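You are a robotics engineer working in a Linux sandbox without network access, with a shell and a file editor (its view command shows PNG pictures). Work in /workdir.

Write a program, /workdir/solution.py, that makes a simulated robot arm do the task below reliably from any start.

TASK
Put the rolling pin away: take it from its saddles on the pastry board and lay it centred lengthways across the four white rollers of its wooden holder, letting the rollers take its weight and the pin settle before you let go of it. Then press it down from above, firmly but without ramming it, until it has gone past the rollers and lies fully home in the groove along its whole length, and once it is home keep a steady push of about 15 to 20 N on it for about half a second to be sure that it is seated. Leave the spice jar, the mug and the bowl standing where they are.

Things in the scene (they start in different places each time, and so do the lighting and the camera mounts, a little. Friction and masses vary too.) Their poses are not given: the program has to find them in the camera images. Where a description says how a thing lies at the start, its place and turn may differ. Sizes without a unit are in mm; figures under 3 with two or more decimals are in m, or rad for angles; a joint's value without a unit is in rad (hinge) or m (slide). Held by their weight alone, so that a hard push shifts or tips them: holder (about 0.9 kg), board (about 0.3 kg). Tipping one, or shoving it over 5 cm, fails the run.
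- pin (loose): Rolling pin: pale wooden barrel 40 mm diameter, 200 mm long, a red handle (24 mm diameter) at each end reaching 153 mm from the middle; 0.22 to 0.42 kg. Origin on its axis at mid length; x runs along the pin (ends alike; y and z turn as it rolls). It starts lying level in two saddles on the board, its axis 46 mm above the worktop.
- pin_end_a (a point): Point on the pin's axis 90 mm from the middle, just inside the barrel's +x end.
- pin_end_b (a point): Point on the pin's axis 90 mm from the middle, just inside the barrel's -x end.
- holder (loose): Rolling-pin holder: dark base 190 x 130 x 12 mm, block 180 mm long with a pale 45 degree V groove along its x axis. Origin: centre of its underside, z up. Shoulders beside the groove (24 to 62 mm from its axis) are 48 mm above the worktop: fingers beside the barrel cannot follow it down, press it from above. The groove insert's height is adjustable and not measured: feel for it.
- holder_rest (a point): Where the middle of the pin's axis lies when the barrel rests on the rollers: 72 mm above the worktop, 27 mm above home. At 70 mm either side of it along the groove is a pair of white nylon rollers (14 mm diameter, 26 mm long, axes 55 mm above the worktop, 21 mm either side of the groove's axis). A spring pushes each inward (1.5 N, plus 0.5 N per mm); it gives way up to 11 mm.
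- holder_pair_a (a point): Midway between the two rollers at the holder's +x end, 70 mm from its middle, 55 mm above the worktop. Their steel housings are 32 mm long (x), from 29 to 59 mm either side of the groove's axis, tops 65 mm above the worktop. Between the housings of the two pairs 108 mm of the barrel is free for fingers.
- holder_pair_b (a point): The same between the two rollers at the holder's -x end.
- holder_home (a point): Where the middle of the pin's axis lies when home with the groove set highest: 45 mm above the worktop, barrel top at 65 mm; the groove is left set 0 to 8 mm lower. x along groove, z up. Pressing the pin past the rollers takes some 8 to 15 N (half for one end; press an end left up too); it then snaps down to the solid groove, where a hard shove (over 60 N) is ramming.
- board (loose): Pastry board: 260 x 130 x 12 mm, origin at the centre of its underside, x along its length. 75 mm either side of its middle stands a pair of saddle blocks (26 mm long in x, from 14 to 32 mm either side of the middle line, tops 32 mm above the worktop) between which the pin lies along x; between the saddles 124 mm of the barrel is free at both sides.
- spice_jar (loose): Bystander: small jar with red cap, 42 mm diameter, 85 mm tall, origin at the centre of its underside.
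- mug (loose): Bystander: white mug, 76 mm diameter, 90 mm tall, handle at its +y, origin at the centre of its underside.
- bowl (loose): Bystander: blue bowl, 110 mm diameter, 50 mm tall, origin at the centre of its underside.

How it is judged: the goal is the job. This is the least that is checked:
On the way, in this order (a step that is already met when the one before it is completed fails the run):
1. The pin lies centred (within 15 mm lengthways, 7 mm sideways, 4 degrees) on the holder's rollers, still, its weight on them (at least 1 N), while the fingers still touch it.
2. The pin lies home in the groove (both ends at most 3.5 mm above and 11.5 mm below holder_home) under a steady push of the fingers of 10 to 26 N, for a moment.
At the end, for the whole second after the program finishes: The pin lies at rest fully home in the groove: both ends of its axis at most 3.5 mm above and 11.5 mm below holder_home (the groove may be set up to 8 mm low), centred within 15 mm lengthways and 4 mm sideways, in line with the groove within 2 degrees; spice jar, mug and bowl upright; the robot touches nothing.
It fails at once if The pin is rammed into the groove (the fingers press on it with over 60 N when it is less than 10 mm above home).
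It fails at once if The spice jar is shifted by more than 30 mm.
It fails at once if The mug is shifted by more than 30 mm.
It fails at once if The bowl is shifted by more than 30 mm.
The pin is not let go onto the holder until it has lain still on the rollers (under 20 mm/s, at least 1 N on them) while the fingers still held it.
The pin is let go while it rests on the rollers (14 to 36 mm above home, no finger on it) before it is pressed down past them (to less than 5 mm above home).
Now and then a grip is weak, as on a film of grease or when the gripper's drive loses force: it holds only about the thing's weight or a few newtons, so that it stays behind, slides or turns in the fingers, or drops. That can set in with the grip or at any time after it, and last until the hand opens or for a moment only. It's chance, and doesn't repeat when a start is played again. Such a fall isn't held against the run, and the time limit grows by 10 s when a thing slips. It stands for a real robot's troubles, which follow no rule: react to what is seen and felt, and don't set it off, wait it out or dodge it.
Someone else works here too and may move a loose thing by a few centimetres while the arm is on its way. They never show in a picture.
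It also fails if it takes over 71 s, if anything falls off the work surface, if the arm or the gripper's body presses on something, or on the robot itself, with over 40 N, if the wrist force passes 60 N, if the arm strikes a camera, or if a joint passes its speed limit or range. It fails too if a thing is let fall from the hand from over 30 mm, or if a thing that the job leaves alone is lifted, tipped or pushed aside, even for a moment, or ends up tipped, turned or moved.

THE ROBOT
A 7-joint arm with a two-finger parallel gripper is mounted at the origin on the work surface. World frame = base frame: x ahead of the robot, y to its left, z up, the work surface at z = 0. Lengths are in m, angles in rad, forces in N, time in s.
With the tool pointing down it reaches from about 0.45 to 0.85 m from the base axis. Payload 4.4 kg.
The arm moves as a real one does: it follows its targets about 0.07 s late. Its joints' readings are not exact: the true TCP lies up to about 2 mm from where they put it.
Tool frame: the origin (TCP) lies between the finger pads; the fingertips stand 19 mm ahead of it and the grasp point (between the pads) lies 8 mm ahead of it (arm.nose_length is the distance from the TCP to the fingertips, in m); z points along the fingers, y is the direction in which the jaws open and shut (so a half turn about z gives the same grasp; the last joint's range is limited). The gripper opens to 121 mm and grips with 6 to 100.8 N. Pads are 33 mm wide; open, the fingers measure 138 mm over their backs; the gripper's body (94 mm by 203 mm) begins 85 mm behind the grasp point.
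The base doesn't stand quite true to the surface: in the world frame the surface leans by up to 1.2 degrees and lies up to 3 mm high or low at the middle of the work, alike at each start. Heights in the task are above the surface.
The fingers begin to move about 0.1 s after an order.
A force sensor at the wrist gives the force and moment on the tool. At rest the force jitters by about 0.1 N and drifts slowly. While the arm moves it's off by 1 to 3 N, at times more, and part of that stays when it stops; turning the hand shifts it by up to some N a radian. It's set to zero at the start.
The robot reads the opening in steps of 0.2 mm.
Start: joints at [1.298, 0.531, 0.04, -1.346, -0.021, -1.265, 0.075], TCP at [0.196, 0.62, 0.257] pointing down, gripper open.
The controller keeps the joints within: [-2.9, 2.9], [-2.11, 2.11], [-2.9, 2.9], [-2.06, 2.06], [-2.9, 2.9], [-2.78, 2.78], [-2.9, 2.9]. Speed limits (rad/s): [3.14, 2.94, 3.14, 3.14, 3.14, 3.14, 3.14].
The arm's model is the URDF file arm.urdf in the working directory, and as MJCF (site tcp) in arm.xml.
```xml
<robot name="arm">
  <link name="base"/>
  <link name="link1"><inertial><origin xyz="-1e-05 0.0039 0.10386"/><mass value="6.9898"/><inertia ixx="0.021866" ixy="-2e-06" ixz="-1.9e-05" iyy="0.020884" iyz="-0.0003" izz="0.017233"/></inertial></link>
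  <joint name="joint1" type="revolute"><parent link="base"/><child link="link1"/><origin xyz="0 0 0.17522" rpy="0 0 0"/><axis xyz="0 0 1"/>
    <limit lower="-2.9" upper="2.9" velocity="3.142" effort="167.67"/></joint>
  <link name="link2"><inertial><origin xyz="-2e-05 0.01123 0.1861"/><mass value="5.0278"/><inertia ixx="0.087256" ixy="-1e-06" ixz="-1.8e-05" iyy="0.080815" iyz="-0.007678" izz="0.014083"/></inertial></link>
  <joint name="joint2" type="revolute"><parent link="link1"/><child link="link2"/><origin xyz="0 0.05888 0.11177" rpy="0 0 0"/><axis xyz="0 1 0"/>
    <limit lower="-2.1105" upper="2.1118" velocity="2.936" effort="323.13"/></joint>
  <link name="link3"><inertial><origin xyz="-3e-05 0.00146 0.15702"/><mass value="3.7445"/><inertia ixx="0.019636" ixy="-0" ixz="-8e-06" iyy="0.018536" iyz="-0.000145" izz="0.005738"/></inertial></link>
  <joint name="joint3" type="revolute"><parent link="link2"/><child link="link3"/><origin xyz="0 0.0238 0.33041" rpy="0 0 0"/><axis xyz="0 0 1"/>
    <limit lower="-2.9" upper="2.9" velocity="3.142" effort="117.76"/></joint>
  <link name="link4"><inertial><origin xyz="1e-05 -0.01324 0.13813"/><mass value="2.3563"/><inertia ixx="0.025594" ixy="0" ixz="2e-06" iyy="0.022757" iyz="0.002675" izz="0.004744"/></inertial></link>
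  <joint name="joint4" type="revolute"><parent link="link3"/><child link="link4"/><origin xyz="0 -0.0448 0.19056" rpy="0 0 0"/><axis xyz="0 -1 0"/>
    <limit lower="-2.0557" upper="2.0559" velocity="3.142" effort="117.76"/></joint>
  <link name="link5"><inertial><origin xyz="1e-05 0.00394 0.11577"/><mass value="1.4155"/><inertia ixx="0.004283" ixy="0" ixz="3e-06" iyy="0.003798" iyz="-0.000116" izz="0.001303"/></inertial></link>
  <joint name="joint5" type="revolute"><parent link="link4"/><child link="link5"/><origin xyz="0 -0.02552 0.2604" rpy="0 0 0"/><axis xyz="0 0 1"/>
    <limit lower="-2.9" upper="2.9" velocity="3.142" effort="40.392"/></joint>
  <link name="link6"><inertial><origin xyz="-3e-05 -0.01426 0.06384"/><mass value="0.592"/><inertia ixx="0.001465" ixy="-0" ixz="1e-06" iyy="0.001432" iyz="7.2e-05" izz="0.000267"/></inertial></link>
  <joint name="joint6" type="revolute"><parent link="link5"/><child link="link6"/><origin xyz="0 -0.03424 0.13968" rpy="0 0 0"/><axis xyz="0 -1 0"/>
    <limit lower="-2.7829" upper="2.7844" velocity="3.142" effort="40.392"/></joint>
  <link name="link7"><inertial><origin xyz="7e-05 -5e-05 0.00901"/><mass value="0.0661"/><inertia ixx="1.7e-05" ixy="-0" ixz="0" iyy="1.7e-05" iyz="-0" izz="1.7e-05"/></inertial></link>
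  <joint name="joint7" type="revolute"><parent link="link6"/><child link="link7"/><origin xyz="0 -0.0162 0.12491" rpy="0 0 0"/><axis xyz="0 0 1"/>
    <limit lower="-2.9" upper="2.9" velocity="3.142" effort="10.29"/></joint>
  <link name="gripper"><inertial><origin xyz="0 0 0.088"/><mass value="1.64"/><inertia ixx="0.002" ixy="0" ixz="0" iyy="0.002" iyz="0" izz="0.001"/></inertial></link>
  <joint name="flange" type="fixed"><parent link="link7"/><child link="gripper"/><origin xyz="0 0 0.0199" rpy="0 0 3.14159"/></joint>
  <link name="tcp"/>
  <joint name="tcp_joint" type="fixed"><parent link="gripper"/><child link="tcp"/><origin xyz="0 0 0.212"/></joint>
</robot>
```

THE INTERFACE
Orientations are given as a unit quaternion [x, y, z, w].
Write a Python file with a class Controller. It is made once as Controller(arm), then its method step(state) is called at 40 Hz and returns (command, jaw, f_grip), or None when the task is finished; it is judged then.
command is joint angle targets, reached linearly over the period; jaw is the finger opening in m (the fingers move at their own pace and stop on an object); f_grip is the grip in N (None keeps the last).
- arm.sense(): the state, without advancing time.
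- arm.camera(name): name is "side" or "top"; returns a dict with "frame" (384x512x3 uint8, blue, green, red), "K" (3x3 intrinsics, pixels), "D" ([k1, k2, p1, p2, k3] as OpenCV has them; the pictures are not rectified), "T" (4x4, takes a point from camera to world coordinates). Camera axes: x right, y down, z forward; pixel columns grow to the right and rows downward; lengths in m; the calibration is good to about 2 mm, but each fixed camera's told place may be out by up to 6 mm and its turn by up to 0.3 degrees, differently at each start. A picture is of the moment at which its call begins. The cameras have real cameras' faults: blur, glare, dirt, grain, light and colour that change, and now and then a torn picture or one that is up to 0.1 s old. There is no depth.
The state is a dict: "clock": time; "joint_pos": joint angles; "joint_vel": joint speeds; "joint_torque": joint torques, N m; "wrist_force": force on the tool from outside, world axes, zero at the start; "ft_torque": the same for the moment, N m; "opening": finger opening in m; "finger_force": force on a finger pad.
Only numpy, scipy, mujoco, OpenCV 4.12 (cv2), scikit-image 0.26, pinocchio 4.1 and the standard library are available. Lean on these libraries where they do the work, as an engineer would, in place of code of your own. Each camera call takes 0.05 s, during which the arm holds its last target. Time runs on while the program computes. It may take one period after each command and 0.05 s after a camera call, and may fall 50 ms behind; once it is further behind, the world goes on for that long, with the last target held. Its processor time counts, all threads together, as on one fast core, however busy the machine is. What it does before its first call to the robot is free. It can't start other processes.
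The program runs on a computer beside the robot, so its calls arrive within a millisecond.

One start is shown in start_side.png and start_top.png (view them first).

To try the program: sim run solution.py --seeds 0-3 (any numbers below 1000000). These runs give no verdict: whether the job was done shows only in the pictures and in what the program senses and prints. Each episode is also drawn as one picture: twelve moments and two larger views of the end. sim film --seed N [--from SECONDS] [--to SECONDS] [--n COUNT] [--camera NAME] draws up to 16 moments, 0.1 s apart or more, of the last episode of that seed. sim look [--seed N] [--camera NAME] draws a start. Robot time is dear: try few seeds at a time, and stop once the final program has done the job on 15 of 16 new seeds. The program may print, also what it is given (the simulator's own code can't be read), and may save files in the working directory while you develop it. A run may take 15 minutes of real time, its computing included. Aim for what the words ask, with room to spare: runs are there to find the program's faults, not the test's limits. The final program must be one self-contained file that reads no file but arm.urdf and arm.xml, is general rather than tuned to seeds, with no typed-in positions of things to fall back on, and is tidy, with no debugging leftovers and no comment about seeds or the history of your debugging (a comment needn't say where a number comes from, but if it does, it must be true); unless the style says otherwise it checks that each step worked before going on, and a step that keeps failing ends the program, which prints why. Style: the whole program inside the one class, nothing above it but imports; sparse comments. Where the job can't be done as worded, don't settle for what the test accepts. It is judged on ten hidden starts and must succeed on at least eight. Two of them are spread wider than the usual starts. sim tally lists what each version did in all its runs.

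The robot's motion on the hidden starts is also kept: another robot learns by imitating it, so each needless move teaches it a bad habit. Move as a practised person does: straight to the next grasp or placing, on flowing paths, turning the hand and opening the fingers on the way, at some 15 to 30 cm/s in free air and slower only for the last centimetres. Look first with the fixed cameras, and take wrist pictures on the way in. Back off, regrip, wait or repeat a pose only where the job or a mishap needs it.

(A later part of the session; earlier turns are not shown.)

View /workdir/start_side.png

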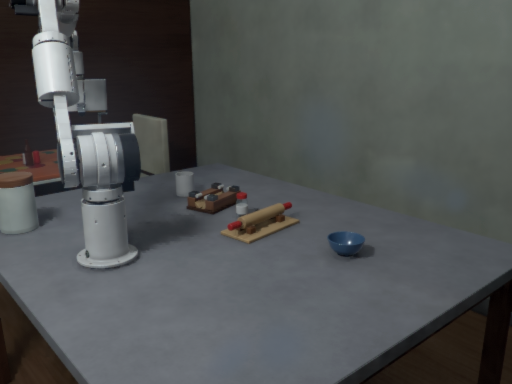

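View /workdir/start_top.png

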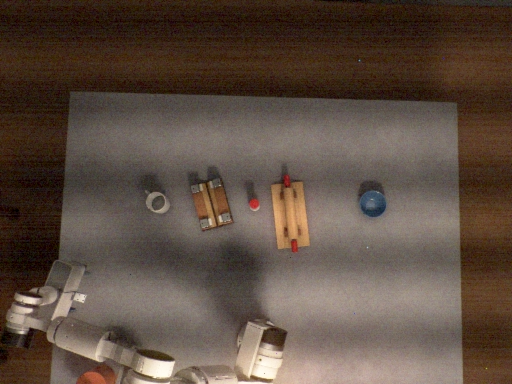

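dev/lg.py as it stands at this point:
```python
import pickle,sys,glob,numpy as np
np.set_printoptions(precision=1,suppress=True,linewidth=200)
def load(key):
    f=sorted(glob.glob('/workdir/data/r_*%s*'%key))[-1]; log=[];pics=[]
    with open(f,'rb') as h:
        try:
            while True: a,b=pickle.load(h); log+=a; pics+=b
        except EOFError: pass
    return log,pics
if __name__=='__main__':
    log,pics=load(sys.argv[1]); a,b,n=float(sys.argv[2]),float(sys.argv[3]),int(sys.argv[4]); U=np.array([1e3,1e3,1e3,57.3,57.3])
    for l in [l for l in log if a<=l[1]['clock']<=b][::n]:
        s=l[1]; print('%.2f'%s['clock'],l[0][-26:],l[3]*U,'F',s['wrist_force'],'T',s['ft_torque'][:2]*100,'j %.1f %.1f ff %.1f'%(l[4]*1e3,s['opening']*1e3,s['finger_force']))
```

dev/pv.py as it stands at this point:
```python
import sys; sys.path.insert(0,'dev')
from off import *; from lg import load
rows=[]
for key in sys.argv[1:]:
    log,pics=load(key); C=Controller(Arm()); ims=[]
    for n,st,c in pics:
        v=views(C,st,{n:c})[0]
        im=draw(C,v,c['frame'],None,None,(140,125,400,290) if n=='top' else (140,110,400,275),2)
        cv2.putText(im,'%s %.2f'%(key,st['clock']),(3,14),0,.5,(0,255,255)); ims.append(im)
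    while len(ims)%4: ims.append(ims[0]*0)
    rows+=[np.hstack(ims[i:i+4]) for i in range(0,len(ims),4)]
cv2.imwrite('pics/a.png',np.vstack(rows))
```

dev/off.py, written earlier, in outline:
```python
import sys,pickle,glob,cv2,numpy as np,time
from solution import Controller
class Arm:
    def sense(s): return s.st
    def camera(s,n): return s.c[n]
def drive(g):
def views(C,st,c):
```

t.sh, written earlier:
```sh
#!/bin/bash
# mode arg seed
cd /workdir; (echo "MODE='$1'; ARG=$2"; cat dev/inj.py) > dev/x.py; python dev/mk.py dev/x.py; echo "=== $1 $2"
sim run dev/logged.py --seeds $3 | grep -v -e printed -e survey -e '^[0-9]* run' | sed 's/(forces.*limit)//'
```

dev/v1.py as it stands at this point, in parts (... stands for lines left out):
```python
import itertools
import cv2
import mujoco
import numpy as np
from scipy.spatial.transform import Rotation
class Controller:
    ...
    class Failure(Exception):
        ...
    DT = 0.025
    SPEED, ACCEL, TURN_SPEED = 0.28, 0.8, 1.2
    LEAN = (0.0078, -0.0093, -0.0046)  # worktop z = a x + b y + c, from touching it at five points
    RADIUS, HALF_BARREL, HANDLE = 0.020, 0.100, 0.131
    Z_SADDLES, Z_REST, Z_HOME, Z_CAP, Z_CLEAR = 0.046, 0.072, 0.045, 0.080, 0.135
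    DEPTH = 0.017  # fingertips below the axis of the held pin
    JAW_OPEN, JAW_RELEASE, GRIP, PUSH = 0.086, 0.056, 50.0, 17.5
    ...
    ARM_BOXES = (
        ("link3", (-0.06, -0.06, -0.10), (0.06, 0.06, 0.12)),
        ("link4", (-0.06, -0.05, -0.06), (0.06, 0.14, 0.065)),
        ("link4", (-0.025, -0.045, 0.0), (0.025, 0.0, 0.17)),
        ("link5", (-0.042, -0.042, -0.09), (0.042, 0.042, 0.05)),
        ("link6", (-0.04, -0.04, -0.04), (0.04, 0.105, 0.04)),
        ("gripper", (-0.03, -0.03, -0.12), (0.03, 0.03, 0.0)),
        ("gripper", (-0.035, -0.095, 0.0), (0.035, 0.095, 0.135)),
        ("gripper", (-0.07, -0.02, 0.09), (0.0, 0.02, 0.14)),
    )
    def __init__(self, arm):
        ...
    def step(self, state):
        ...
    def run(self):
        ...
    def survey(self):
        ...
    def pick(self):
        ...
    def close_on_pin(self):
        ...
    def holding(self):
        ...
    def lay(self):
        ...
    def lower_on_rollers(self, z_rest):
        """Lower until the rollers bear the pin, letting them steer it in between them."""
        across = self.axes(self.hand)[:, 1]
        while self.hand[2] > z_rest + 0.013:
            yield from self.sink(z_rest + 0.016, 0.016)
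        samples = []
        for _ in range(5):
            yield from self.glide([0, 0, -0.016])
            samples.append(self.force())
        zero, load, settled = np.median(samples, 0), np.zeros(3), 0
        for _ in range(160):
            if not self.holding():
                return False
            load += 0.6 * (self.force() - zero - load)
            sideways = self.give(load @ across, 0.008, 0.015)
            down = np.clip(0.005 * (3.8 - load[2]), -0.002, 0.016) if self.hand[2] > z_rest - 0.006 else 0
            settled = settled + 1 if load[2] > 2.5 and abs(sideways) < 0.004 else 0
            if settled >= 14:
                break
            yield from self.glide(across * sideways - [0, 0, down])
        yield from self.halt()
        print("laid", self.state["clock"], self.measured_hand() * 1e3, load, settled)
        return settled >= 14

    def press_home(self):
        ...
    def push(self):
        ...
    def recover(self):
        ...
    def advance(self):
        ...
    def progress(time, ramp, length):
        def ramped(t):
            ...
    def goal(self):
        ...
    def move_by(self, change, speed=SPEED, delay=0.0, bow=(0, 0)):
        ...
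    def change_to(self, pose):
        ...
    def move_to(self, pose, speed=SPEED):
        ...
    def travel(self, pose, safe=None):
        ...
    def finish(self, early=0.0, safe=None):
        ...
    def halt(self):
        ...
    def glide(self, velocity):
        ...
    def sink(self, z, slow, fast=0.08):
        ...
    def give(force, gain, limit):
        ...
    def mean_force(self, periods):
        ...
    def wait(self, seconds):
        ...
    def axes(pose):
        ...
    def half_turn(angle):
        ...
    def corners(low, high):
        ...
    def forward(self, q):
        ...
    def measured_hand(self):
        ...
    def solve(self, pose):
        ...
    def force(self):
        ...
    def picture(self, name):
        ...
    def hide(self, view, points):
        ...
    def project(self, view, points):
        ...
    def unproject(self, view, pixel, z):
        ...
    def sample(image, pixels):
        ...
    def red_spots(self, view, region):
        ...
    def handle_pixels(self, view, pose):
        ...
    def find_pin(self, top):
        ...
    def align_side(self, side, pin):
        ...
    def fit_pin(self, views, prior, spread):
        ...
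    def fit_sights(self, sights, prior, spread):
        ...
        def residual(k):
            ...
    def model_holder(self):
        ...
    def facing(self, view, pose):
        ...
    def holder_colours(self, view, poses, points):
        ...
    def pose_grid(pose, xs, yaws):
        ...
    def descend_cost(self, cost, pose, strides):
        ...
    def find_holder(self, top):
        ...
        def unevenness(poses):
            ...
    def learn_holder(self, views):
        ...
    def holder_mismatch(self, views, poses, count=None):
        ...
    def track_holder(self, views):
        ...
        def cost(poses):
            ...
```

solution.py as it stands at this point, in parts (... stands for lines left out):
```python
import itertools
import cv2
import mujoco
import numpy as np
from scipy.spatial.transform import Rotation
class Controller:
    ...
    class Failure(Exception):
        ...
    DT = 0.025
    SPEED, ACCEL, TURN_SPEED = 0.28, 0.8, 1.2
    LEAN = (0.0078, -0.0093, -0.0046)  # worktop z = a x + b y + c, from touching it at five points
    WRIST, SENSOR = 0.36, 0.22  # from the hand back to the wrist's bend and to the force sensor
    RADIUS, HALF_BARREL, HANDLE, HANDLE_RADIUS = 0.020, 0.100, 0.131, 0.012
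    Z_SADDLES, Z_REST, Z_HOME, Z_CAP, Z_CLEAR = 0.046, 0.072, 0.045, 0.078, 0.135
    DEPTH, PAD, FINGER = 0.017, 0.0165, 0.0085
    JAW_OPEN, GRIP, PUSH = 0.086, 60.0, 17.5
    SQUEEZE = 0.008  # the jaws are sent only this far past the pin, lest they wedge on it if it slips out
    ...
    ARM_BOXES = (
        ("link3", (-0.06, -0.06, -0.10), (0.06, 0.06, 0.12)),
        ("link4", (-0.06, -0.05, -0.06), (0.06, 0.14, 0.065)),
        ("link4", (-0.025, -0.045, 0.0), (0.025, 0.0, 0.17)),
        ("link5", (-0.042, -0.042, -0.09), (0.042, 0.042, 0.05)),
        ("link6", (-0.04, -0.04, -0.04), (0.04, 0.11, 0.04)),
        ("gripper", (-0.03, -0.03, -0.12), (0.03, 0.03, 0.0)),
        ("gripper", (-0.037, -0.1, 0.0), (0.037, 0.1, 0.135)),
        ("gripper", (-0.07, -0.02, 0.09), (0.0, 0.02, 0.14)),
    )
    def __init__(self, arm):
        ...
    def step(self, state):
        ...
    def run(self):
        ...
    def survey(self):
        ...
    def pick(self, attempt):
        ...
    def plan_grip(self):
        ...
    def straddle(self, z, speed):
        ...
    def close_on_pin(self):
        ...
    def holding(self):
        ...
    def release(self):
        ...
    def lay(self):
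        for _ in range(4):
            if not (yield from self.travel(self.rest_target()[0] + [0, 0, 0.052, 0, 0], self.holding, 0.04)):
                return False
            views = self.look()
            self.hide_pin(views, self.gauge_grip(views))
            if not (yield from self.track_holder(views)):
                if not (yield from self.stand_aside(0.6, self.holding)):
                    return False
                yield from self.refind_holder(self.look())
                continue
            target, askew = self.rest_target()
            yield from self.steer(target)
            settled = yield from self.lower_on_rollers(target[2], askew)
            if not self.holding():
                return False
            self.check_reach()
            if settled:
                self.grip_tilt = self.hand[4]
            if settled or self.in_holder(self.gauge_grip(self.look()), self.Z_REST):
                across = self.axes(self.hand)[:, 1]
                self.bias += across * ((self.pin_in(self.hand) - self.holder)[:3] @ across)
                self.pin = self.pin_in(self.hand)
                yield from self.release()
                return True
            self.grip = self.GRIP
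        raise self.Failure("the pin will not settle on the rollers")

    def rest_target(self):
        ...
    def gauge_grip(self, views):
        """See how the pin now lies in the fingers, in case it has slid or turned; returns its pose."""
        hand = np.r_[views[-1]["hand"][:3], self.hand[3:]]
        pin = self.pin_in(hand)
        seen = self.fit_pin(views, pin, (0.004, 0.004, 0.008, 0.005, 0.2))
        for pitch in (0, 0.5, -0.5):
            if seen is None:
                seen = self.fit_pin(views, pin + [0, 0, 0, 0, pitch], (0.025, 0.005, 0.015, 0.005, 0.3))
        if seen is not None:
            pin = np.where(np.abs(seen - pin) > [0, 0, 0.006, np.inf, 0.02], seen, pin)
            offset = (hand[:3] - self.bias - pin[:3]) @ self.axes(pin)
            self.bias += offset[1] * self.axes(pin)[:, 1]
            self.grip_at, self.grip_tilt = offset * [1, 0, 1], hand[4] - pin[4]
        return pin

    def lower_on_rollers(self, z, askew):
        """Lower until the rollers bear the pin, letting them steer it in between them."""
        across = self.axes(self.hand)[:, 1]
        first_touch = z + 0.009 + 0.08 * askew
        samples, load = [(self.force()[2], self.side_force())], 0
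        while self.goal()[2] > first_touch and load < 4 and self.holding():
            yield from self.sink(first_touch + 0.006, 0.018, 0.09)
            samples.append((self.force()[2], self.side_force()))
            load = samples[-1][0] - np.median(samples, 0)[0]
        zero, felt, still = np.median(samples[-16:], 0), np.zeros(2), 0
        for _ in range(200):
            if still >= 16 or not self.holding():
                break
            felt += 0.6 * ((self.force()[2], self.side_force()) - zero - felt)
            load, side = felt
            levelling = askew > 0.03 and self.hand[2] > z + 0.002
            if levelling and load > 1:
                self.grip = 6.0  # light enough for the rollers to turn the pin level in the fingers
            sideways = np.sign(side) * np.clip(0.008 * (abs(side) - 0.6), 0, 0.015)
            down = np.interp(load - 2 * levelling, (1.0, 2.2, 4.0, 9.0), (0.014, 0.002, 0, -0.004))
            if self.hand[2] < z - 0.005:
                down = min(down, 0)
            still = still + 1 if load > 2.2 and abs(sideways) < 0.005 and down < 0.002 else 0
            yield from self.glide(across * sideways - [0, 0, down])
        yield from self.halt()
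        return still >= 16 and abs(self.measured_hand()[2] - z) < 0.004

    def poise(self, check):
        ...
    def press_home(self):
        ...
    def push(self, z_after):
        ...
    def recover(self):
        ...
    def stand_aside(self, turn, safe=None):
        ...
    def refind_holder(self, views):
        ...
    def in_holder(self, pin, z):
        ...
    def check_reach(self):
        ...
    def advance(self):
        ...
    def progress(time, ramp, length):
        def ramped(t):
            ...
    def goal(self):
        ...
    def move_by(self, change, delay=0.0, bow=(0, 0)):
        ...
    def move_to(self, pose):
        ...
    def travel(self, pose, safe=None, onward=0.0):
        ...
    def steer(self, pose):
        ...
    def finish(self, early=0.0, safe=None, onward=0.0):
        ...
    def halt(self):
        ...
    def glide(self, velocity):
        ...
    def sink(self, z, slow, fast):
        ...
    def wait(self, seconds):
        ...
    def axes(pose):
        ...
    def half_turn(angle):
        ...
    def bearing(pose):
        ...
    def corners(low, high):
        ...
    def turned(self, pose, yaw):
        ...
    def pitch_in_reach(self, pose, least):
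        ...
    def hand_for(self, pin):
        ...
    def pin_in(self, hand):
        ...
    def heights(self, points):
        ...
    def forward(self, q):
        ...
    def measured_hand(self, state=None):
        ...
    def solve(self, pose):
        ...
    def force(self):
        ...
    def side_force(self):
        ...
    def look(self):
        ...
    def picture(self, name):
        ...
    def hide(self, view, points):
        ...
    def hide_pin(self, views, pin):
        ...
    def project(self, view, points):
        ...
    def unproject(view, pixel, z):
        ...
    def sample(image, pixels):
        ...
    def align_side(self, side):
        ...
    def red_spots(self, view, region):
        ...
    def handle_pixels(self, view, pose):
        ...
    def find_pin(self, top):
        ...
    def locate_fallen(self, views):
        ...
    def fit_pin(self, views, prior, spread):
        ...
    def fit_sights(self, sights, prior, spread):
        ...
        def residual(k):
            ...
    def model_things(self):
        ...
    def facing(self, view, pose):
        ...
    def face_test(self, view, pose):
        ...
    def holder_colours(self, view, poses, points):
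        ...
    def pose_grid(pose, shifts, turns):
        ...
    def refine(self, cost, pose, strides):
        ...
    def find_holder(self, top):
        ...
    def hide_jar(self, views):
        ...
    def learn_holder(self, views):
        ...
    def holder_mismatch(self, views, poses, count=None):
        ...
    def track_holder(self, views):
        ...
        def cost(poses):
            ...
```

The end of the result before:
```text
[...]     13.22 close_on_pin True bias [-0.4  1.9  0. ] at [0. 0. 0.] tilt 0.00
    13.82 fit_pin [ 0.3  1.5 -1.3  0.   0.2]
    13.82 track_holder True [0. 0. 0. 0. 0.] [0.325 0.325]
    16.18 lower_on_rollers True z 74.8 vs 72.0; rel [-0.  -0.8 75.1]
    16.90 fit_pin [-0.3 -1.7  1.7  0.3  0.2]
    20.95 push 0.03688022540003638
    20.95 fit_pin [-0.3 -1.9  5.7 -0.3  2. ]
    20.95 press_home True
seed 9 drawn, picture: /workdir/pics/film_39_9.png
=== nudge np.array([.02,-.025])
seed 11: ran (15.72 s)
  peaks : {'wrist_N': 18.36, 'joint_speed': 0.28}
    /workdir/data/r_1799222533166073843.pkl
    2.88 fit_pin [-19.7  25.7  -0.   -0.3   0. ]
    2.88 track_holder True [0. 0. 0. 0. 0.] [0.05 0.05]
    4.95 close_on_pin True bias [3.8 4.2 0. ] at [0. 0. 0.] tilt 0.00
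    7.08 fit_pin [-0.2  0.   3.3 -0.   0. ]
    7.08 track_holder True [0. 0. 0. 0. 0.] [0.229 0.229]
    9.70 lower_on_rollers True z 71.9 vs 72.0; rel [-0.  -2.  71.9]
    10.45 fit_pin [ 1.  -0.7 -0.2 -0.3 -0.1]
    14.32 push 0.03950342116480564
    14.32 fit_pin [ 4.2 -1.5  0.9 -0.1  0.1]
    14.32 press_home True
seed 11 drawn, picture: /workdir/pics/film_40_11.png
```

```bash
cd /workdir; python dev/lg.py 506827779704 15 16.4 2; python dev/lg.py 456247240766 19 21.3 3; python dev/pv.py 456247240766 488383124792
```

View /workdir/pics/a.png

```text
15.00 ers/lower_on_rollers/glide [488.9 274.5  77.3  14.9   0. ] F [ 0.1  0.1 -3.1] T [ 1.3 -3.7] j 32.0 39.4 ff 59.9
15.05 ers/lower_on_rollers/glide [488.8 274.5  76.6  14.9  -0. ] F [-0.   0.1 -3.4] T [ 1.1 -3.6] j 32.0 39.4 ff 59.9
15.10 ers/lower_on_rollers/glide [488.8 274.4  75.9  14.9  -0. ] F [ 0.  -0.5 -1.9] T [-25.6  -3. ] j 32.0 39.4 ff 59.9
15.15 ers/lower_on_rollers/glide [489.  274.   75.3  14.9  -0. ] F [ 0.5 -2.2  0.2] T [-40.4  -1.8] j 32.0 39.4 ff 59.9
15.20 ers/lower_on_rollers/glide [489.2 273.8  74.9  14.9   0. ] F [-0.8 -1.3  1.3] T [-22.5   4.3] j 32.0 39.4 ff 59.9
15.25 ers/lower_on_rollers/glide [489.3 273.7  74.8  14.9   0. ] F [-1.5  0.8  0.9] T [26.6 33. ] j 32.0 39.4 ff 59.9
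15.30 ers/lower_on_rollers/glide [489.3 273.6  74.8  14.9   0. ] F [-1.6  0.8  0.9] T [31.1 33.8] j 32.0 39.4 ff 59.9
15.35 ers/lower_on_rollers/glide [489.3 273.6  74.8  14.9   0. ] F [-1.7  1.   0.8] T [30.4 34.1] j 32.0 39.4 ff 59.9
15.40 ers/lower_on_rollers/glide [489.3 273.6  74.8  14.9   0. ] F [-1.4  1.   0.8] T [30.4 30.7] j 32.0 39.4 ff 59.9
15.45 ers/lower_on_rollers/glide [489.3 273.7  74.8  14.9   0. ] F [ 0.1 -0.4  0. ] T [-5. -4.] j 32.0 39.4 ff 59.9
15.50 ers/lower_on_rollers/glide [489.2 273.8  74.8  14.8   0. ] F [ 0.8 -1.5 -0. ] T [-27.2 -27.3] j 32.0 39.4 ff 59.9
15.55 ers/lower_on_rollers/glide [489.2 273.9  74.8  14.8   0. ] F [ 0.9 -1.5  0.1] T [-26.5 -29. ] j 32.0 39.4 ff 59.9
15.60 ers/lower_on_rollers/glide [489.2 273.9  74.8  14.8   0. ] F [ 1.1 -1.3  0.1] T [-27.2 -29.7] j 32.0 39.4 ff 59.9
15.65 ers/lower_on_rollers/glide [489.2 273.9  74.8  14.8   0. ] F [ 0.7 -1.7  0.4] T [-27.5 -28.6] j 32.0 39.4 ff 59.9
15.70 ers/lower_on_rollers/glide [489.2 273.9  74.8  14.9   0. ] F [ 0.7 -1.5  0. ] T [-24.8 -27.1] j 32.0 39.4 ff 59.9
15.75 ers/lower_on_rollers/glide [489.3 273.8  74.8  14.9   0. ] F [-0.1 -0.9  0.9] T [-12.2  -3.4] j 32.0 39.4 ff 59.9
15.80 ers/lower_on_rollers/glide [489.3 273.7  74.8  14.9   0. ] F [-1.5  0.5  1.4] T [22.4 26.5] j 32.0 39.4 ff 59.9
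15.85 ers/lower_on_rollers/glide [489.3 273.7  74.8  14.9   0. ] F [-1.2  0.4  1.4] T [18.8 20.5] j 32.0 39.4 ff 59.9
15.90 ers/lower_on_rollers/glide [489.3 273.7  74.8  14.9   0. ] F [-0.7 -0.1  1.3] T [ 4.9 13.6] j 32.0 39.4 ff 59.9
15.95 ers/lower_on_rollers/glide [489.3 273.7  74.8  14.9   0. ] F [-0.8 -0.1  1.4] T [ 1.4 12. ] j 32.0 39.4 ff 59.9
16.00 ers/lower_on_rollers/glide [489.3 273.7  74.8  14.9   0. ] F [-0.6 -0.4  1.8] T [-0.9  9.4] j 32.0 39.4 ff 59.9
16.05 ers/lower_on_rollers/glide [489.3 273.7  74.8  14.9   0. ] F [-0.7 -0.7  1.8] T [-6.   6.5] j 32.0 39.4 ff 59.9
16.10 ers/lower_on_rollers/glide [489.3 273.7  74.8  14.9   0. ] F [-0.6 -0.2  1.7] T [-6.6  9.3] j 32.0 39.4 ff 59.9
16.15 ower_on_rollers/halt/glide [489.2 273.7  74.8  14.9   0. ] F [-0.8 -0.6  0.9] T [-5.8 10.2] j 32.0 39.4 ff 59.9
16.20 lay/release [489.2 273.7  74.8  14.9   0. ] F [-0.1 -0.5 -0.3] T [-1.6 -5.6] j 54.0 39.4 ff 59.9
16.25 lay/release [489.2 273.7  74.8  14.9   0. ] F [ 0.2 -0.  -0.4] T [ 3.3 -8.6] j 54.0 39.4 ff 59.9
16.30 lay/release [489.3 273.8  74.9  14.9   0. ] F [-0.2  0.1 -0.2] T [0.9 0.1] j 54.0 40.7 ff 0.0
16.35 poise [489.2 273.7  74.8  14.9   0. ] F [-0.3 -0.2  0. ] T [1.3 0.6] j 54.0 46.0 ff 0.0
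16.40 poise [489.2 273.7  74.9  14.9   0. ] F [ 0.  -0.2 -0. ] T [ 0.9 -0.3] j 54.0 51.1 ff 0.0
19.00 ower_on_rollers/sink/glide [ 596.6 -268.7  105.3   12.2   -2.1] F [ 0.6 -1.2 -0.8] T [-30.    9.1] j 32.0 39.4 ff 60.0
19.07 ower_on_rollers/sink/glide [ 597.1 -268.1  102.4   12.3   -2.9] F [-0.  -0.2  1.5] T [-31.6  44.8] j 32.0 39.4 ff 60.0
19.15 ower_on_rollers/sink/glide [ 597.  -267.7  101.2   12.3   -3. ] F [-0.2 -0.8  0.9] T [-32.2  34.1] j 32.0 39.4 ff 60.0
19.23 ower_on_rollers/sink/glide [ 597.1 -268.   100.9   12.3   -3. ] F [-0.3 -1.2  2.1] T [-29.4  51.3] j 32.0 39.4 ff 60.0
19.30 ers/lower_on_rollers/glide [ 597.1 -268.3  100.5   12.3   -2.9] F [-0.8 -0.6  2.1] T [-24.9  54.5] j 32.0 39.4 ff 60.0
19.38 ers/lower_on_rollers/glide [ 597.1 -268.5   99.9   12.3   -2.9] F [-0.6 -0.6  1.8] T [-22.4  59.9] j 32.0 39.4 ff 60.0
19.45 ers/lower_on_rollers/glide [ 597.5 -268.5   98.9   12.3   -2.8] F [ 1.   0.1 -0.8] T [ 1.  -8.2] j 32.0 39.9 ff 6.0
19.52 ers/lower_on_rollers/glide [ 597.4 -268.4   97.6   12.3   -2.8] F [-0.  -0.5 -1.4] T [-6.9 -9.5] j 32.0 39.9 ff 6.0
19.60 ers/lower_on_rollers/glide [ 597.3 -268.3   96.3   12.3   -2.8] F [ 0.3 -0.6 -1.5] T [-14.7 -11. ] j 32.0 39.9 ff 6.0
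19.68 ers/lower_on_rollers/glide [ 597.1 -268.4   95.2   12.2   -2.8] F [ 0.1 -0.2 -1.3] T [-12.2 -11.3] j 32.0 39.9 ff 6.0
19.75 ers/lower_on_rollers/glide [ 597.  -268.4   94.    12.2   -2.8] F [ 0.5 -0.4 -1.8] T [-12.8 -11.5] j 32.0 39.9 ff 6.0
19.82 ers/lower_on_rollers/glide [ 597.  -268.5   92.9   12.2   -2.9] F [ 0.6 -0.4 -0.9] T [-13.7 -12.2] j 32.0 39.9 ff 6.0
19.90 ers/lower_on_rollers/glide [ 596.9 -268.5   91.9   12.2   -2.9] F [ 0.5 -0.7 -1.4] T [-12.8 -12. ] j 32.0 39.9 ff 6.0
19.98 ers/lower_on_rollers/glide [ 596.9 -268.5   90.8   12.2   -2.9] F [ 0.1 -1.3 -1.1] T [-12.7 -12. ] j 32.0 39.9 ff 6.0
20.05 ers/lower_on_rollers/glide [ 596.9 -268.4   89.8   12.2   -2.9] F [ 0.4 -1.2 -1.7] T [-14.7 -13.1] j 32.0 39.9 ff 6.0
20.12 ers/lower_on_rollers/glide [ 597.  -268.4   88.7   12.2   -2.9] F [ 0.6 -0.3 -1.8] T [-16.6 -13.8] j 32.0 39.9 ff 6.0
20.20 ers/lower_on_rollers/glide [ 597.  -268.4   87.7   12.2   -2.9] F [ 0.9 -1.  -1.3] T [-17.6 -13.8] j 32.0 39.9 ff 6.0
20.27 ers/lower_on_rollers/glide [ 596.9 -268.3   86.6   12.2   -2.9] F [ 1.1 -0.3 -1.5] T [-18.2 -15.3] j 32.0 39.9 ff 6.0
20.35 ers/lower_on_rollers/glide [ 596.9 -268.3   85.6   12.2   -2.9] F [ 1.  -0.9 -2.1] T [-18.1 -16.2] j 32.0 39.9 ff 6.0
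20.43 ers/lower_on_rollers/glide [ 596.9 -268.3   84.5   12.2   -2.9] F [ 0.5 -0.7 -1.5] T [-19.5 -16.8] j 32.0 39.9 ff 6.0
20.50 ers/lower_on_rollers/glide [ 597.  -268.3   83.5   12.2   -2.9] F [ 1.2 -1.  -1.2] T [-20.1 -16.5] j 32.0 39.9 ff 6.0
20.57 ers/lower_on_rollers/glide [ 596.9 -268.3   82.4   12.2   -2.9] F [ 0.3 -1.1 -1.2] T [-20.5 -17.8] j 32.0 39.9 ff 6.0
20.65 ers/lower_on_rollers/glide [ 596.9 -268.3   81.4   12.2   -2.9] F [ 0.8 -1.5 -1.7] T [-23.1 -17.2] j 32.0 39.9 ff 6.0
20.73 ers/lower_on_rollers/glide [ 597.1 -268.6   80.6   12.2   -2.8] F [ 0.7 -2.   1.9] T [-41.4  -5.3] j 32.0 39.9 ff 6.0
20.80 ers/lower_on_rollers/glide [ 597.1 -268.7   80.    12.2   -2.8] F [-0.1 -0.4  5.6] T [-3.3 17.3] j 32.0 39.9 ff 6.0
20.88 ers/lower_on_rollers/glide [ 597.1 -268.7   79.3   12.2   -2.8] F [-0.1 -0.4  6.3] T [-1.3  8.9] j 32.0 39.9 ff 6.0
20.95 ers/lower_on_rollers/glide [ 597.1 -268.5   79.2   12.2   -2.8] F [-0.1 -0.2  6.2] T [-10.   11.2] j 32.0 39.9 ff 6.0
21.02 ers/lower_on_rollers/glide [ 597.1 -268.4   79.1   12.2   -2.8] F [-0.1 -0.8  6.6] T [-14.4  14. ] j 32.0 39.9 ff 6.0
21.10 ers/lower_on_rollers/glide [ 597.1 -268.3   79.    12.2   -2.8] F [-0.4 -0.7  6.7] T [-15.5  15.3] j 32.0 39.9 ff 6.0
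21.18 ers/lower_on_rollers/glide [ 597.2 -268.3   79.1   12.2   -2.8] F [-0.4 -0.7  6.7] T [-15.7  16.9] j 32.0 39.9 ff 6.0
```

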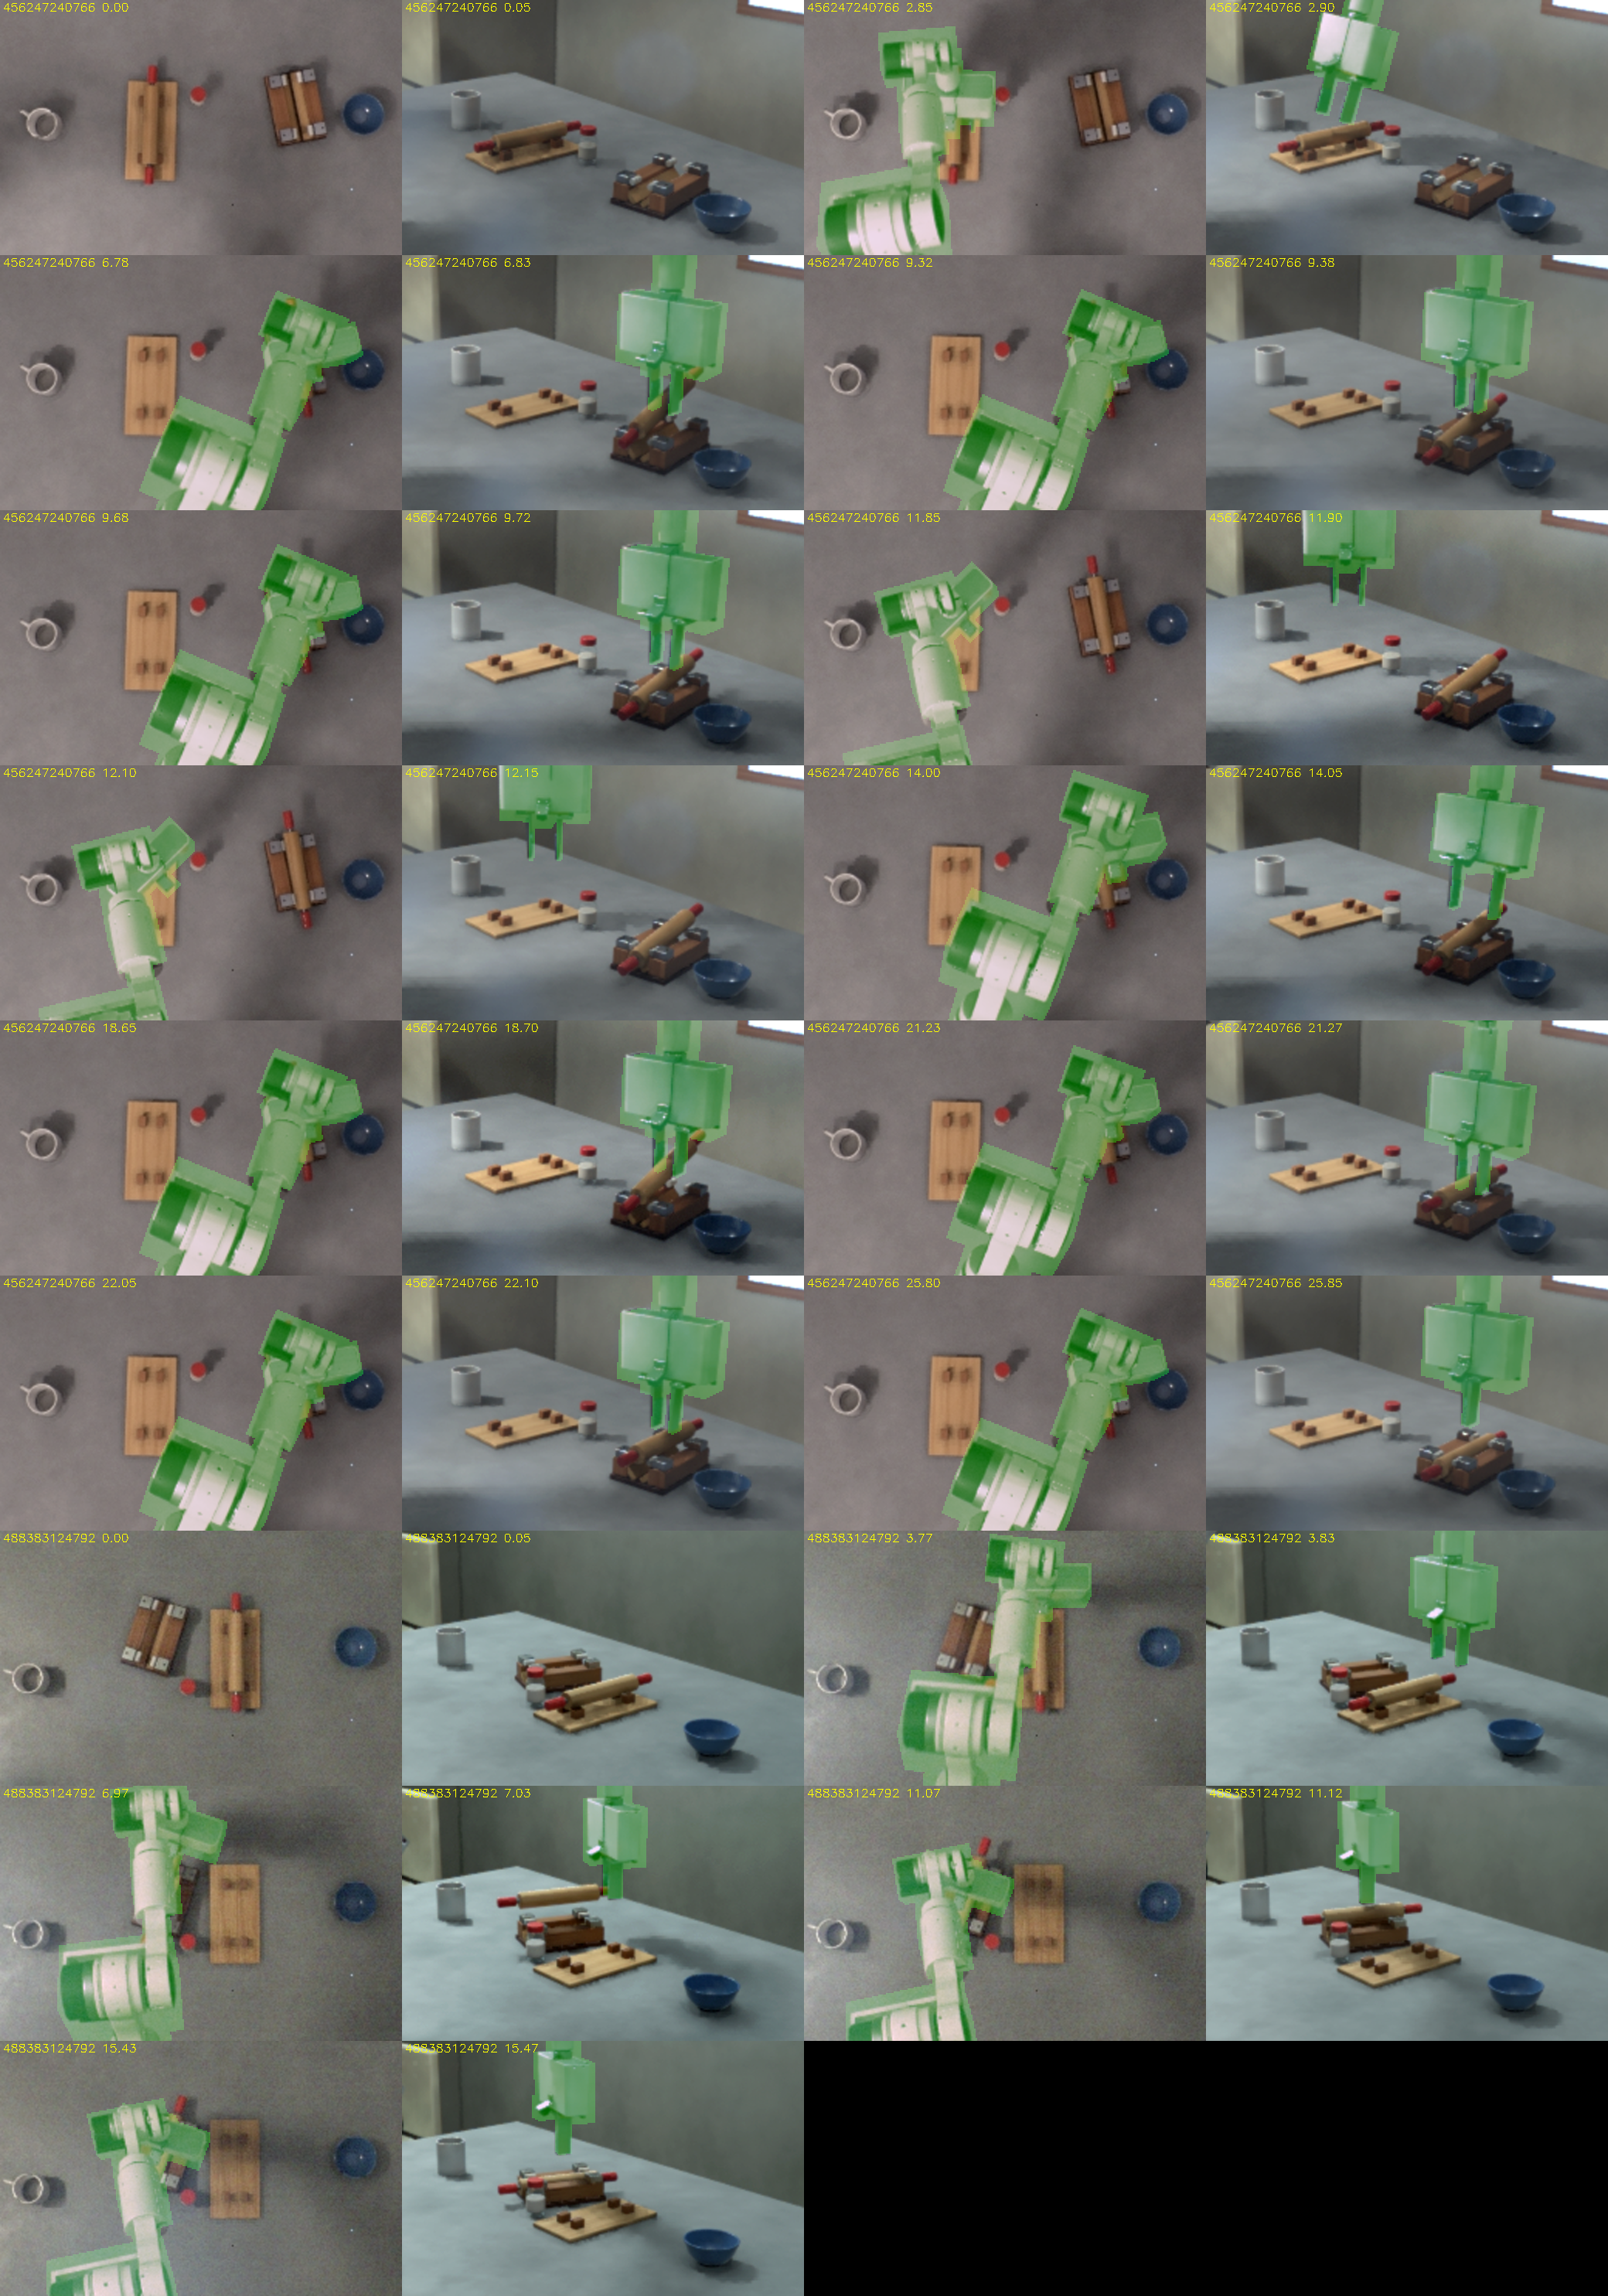

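```bash
cd /workdir; python - <<'E'
s=open('solution.py').read()
def rep(a,b):
    global s
    assert s.count(a)==1,a
    s=s.replace(a,b)
rep("""        for _ in range(4):
            if not (yield from self.travel(self.rest_target""","""        for attempt in range(4):
            if not (yield from self.travel(self.rest_target""")
rep("""            self.hide_pin(views, self.gauge_grip(views))
""","""            sure = self.gauge_grip(views) and attempt == 0
            self.hide_pin(views, self.pin)
""")
rep("self.lower_on_rollers(target[2], askew)","self.lower_on_rollers(target[2], askew if sure else max(askew, 0.3))")
rep("if settled or self.in_holder(self.gauge_grip(self.look()), self.Z_REST):","if settled or (self.gauge_grip(self.look()) and self.in_holder(self.pin, self.Z_REST)):")
rep("in case it has slid or turned; returns its pose.","in case it has slid or turned; False if it isn't seen.")
rep("""hand[4] - pin[4]
        return pin
""","""hand[4] - pin[4]
        self.pin = pin
        return seen is not None
""")
rep("z + 0.009 + 0.08 * askew","z + 0.009 + 0.12 * askew")
rep("""            samples.append((self.force()[2], self.side_force()))
            load = samples[-1][0] - np.median(samples, 0)[0]
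""","""            load = self.force()[2] - np.median(samples, 0)[0]
            if load < 2.5:
                samples.append((self.force()[2], self.side_force()))
""")
rep("load - 2 * levelling","load - 1.5 * levelling")
rep("0.008 * (abs(side) - 0.6), 0, 0.015","0.006 * (abs(side) - 0.6), 0, 0.015")
rep("abs(sideways) < 0.005","abs(sideways) < 0.004")
rep("for _ in range(200):","for _ in range(260):")
open('solution.py','w').write(s)
E
cat > dev/marg.py <<'E'
import sys; sys.path.insert(0,'dev')
from off import *; from lg import load
done=set()
for f in sorted(glob.glob('data/r_*.pkl')):
    log,pics=load(f[7:-4]); n,st,c=pics[0]; k=round(c['T'][0,3],5)
    if k in done: continue
    done.add(k); C=Controller(Arm()); top,=views(C,st,{n:c}); pin=C.find_pin(top)
    warm=np.maximum(C.sample(top['maps'][0],C.project(top,C.area)),0); var=cv2.blur(warm*warm,(49,49))-cv2.blur(warm,(49,49))**2
    sc=np.max([cv2.matchTemplate(warm,t,cv2.TM_CCORR)/(49*np.sqrt(var[24:-24,24:-24]+1e-3)) for _,t in C.templates],0)
    P=C.area[24:-24,24:-24,:2]; b=P[np.unravel_index(sc.argmax(),sc.shape)]
    h=drive(C.find_holder(top))
    print('%.2f %.2f'%(sc.max(),sc[np.linalg.norm(P-b,axis=2)>.07].max()),'r %.3f %.3f'%(np.hypot(*pin[:2]),np.hypot(*h[:2])), np.round([pin[3]*57.3,h[3]*57.3]))
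# kinematic reach
import itertools
C=Controller(Arm()); worst=0
for r,az,yaw in itertools.product((.43,.46,.5,.8),(-.6,0,.6),(-.9,0,.9)):
    C.q=np.array([az,.4,0,-1.7,0,-1.0,0]); p=np.array([r*np.cos(az),r*np.sin(az),.046,yaw,0]); p[4]=C.pitch_in_reach(p,.49)
    for i in range(80): C.q=C.solve(p)
    e=np.linalg.norm((C.measured_hand({'joint_pos':C.q})-p)[:3])
    if e>1e-4 or (r<.5 and az==0): print(r,az,yaw,'pitch %.2f err %.1f q4 %.3f'%(p[4],e*1e3,C.q[3]))
E
python dev/marg.py; dev/t.sh tilt -0.3 10 0.05
```

```text
0.95 0.74 r 0.600 0.505 [14. -4.]
0.94 0.74 r 0.566 0.628 [-16.   8.]
0.95 0.74 r 0.610 0.637 [ -5. -12.]
0.90 0.73 r 0.573 0.639 [ -0. -13.]
0.93 0.73 r 0.551 0.599 [  5. -16.]
0.94 0.70 r 0.584 0.547 [-23. -17.]
0.94 0.74 r 0.532 0.612 [13. -6.]
0.94 0.68 r 0.589 0.562 [-38.  12.]
0.93 0.72 r 0.557 0.648 [21. -4.]
0.91 0.73 r 0.533 0.609 [-41. -13.]
0.94 0.72 r 0.535 0.642 [-0. 12.]
0.92 0.72 r 0.569 0.582 [11. 15.]
0.93 0.72 r 0.613 0.540 [-18. -14.]
0.95 0.73 r 0.567 0.618 [ -1. -18.]
0.95 0.73 r 0.502 0.574 [26.  8.]
0.93 0.69 r 0.583 0.559 [-30.  -6.]
0.43 -0.6 0 pitch -0.20 err 3.4 q4 -2.035
0.43 -0.6 0.9 pitch -0.25 err 89.9 q4 -2.035
0.43 0 -0.9 pitch -0.25 err 0.0 q4 -1.989
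0.43 0 0 pitch -0.17 err 0.0 q4 -2.025
0.43 0 0.9 pitch -0.25 err 8.3 q4 -2.035
0.43 0.6 -0.9 pitch -0.25 err 15.8 q4 -2.035
0.46 -0.6 0 pitch -0.10 err 1.4 q4 -2.035
0.46 -0.6 0.9 pitch -0.17 err 40.6 q4 -2.035
0.46 0 -0.9 pitch -0.13 err 0.0 q4 -1.989
0.46 0 0 pitch -0.08 err 0.0 q4 -2.023
0.46 0 0.9 pitch -0.13 err 3.5 q4 -2.035
=== tilt -0.3
seed 10: ran (19.6 s)
  peaks : {'wrist_N': 17.82, 'joint_speed': 0.31}
    /workdir/data/r_1799222619950132486.pkl
    2.85 fit_pin [ 0.4 -0.  -0.1 -0.   0. ]
    2.85 track_holder True [0. 0. 0. 0. 0.] [0.08 0.08]
    4.60 close_on_pin True bias [-0.  -2.5  0. ] at [0. 0. 6.] tilt -0.30
    5.60 fit_pin [0. 0. 0. 0. 0.]
    5.60 recover [524.8 105.   46.   -0.1   0. ]
    6.35 fit_pin [0. 0. 0. 0. 0.]
    6.35 track_holder True [0. 0. 0. 0. 0.] [0.188 0.188]
    8.10 close_on_pin True bias [-0.  -0.6  0. ] at [0. 0. 6.] tilt -0.30
    10.25 fit_pin None
    10.25 fit_pin None
    10.25 fit_pin None
    10.25 fit_pin None
    10.25 track_holder True [0. 0. 0. 0. 0.] [0.356 0.356]
    13.68 lower_on_rollers False z 78.3 vs 72.0; rel [-0.  -2.7 78.3]
    13.68 fit_pin [ 0.6  1.8 -4.9 -0.   0. ]
    14.47 fit_pin [-0.2 -0.6  1.2 -0.1  0.2]
    18.20 push 0.041533002045549994
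    18.20 fit_pin [ 1.6  0.4  2.5 -0.1  0.6]
    18.20 press_home True
seed 10 drawn, picture: /workdir/pics/film_41_10.png
```

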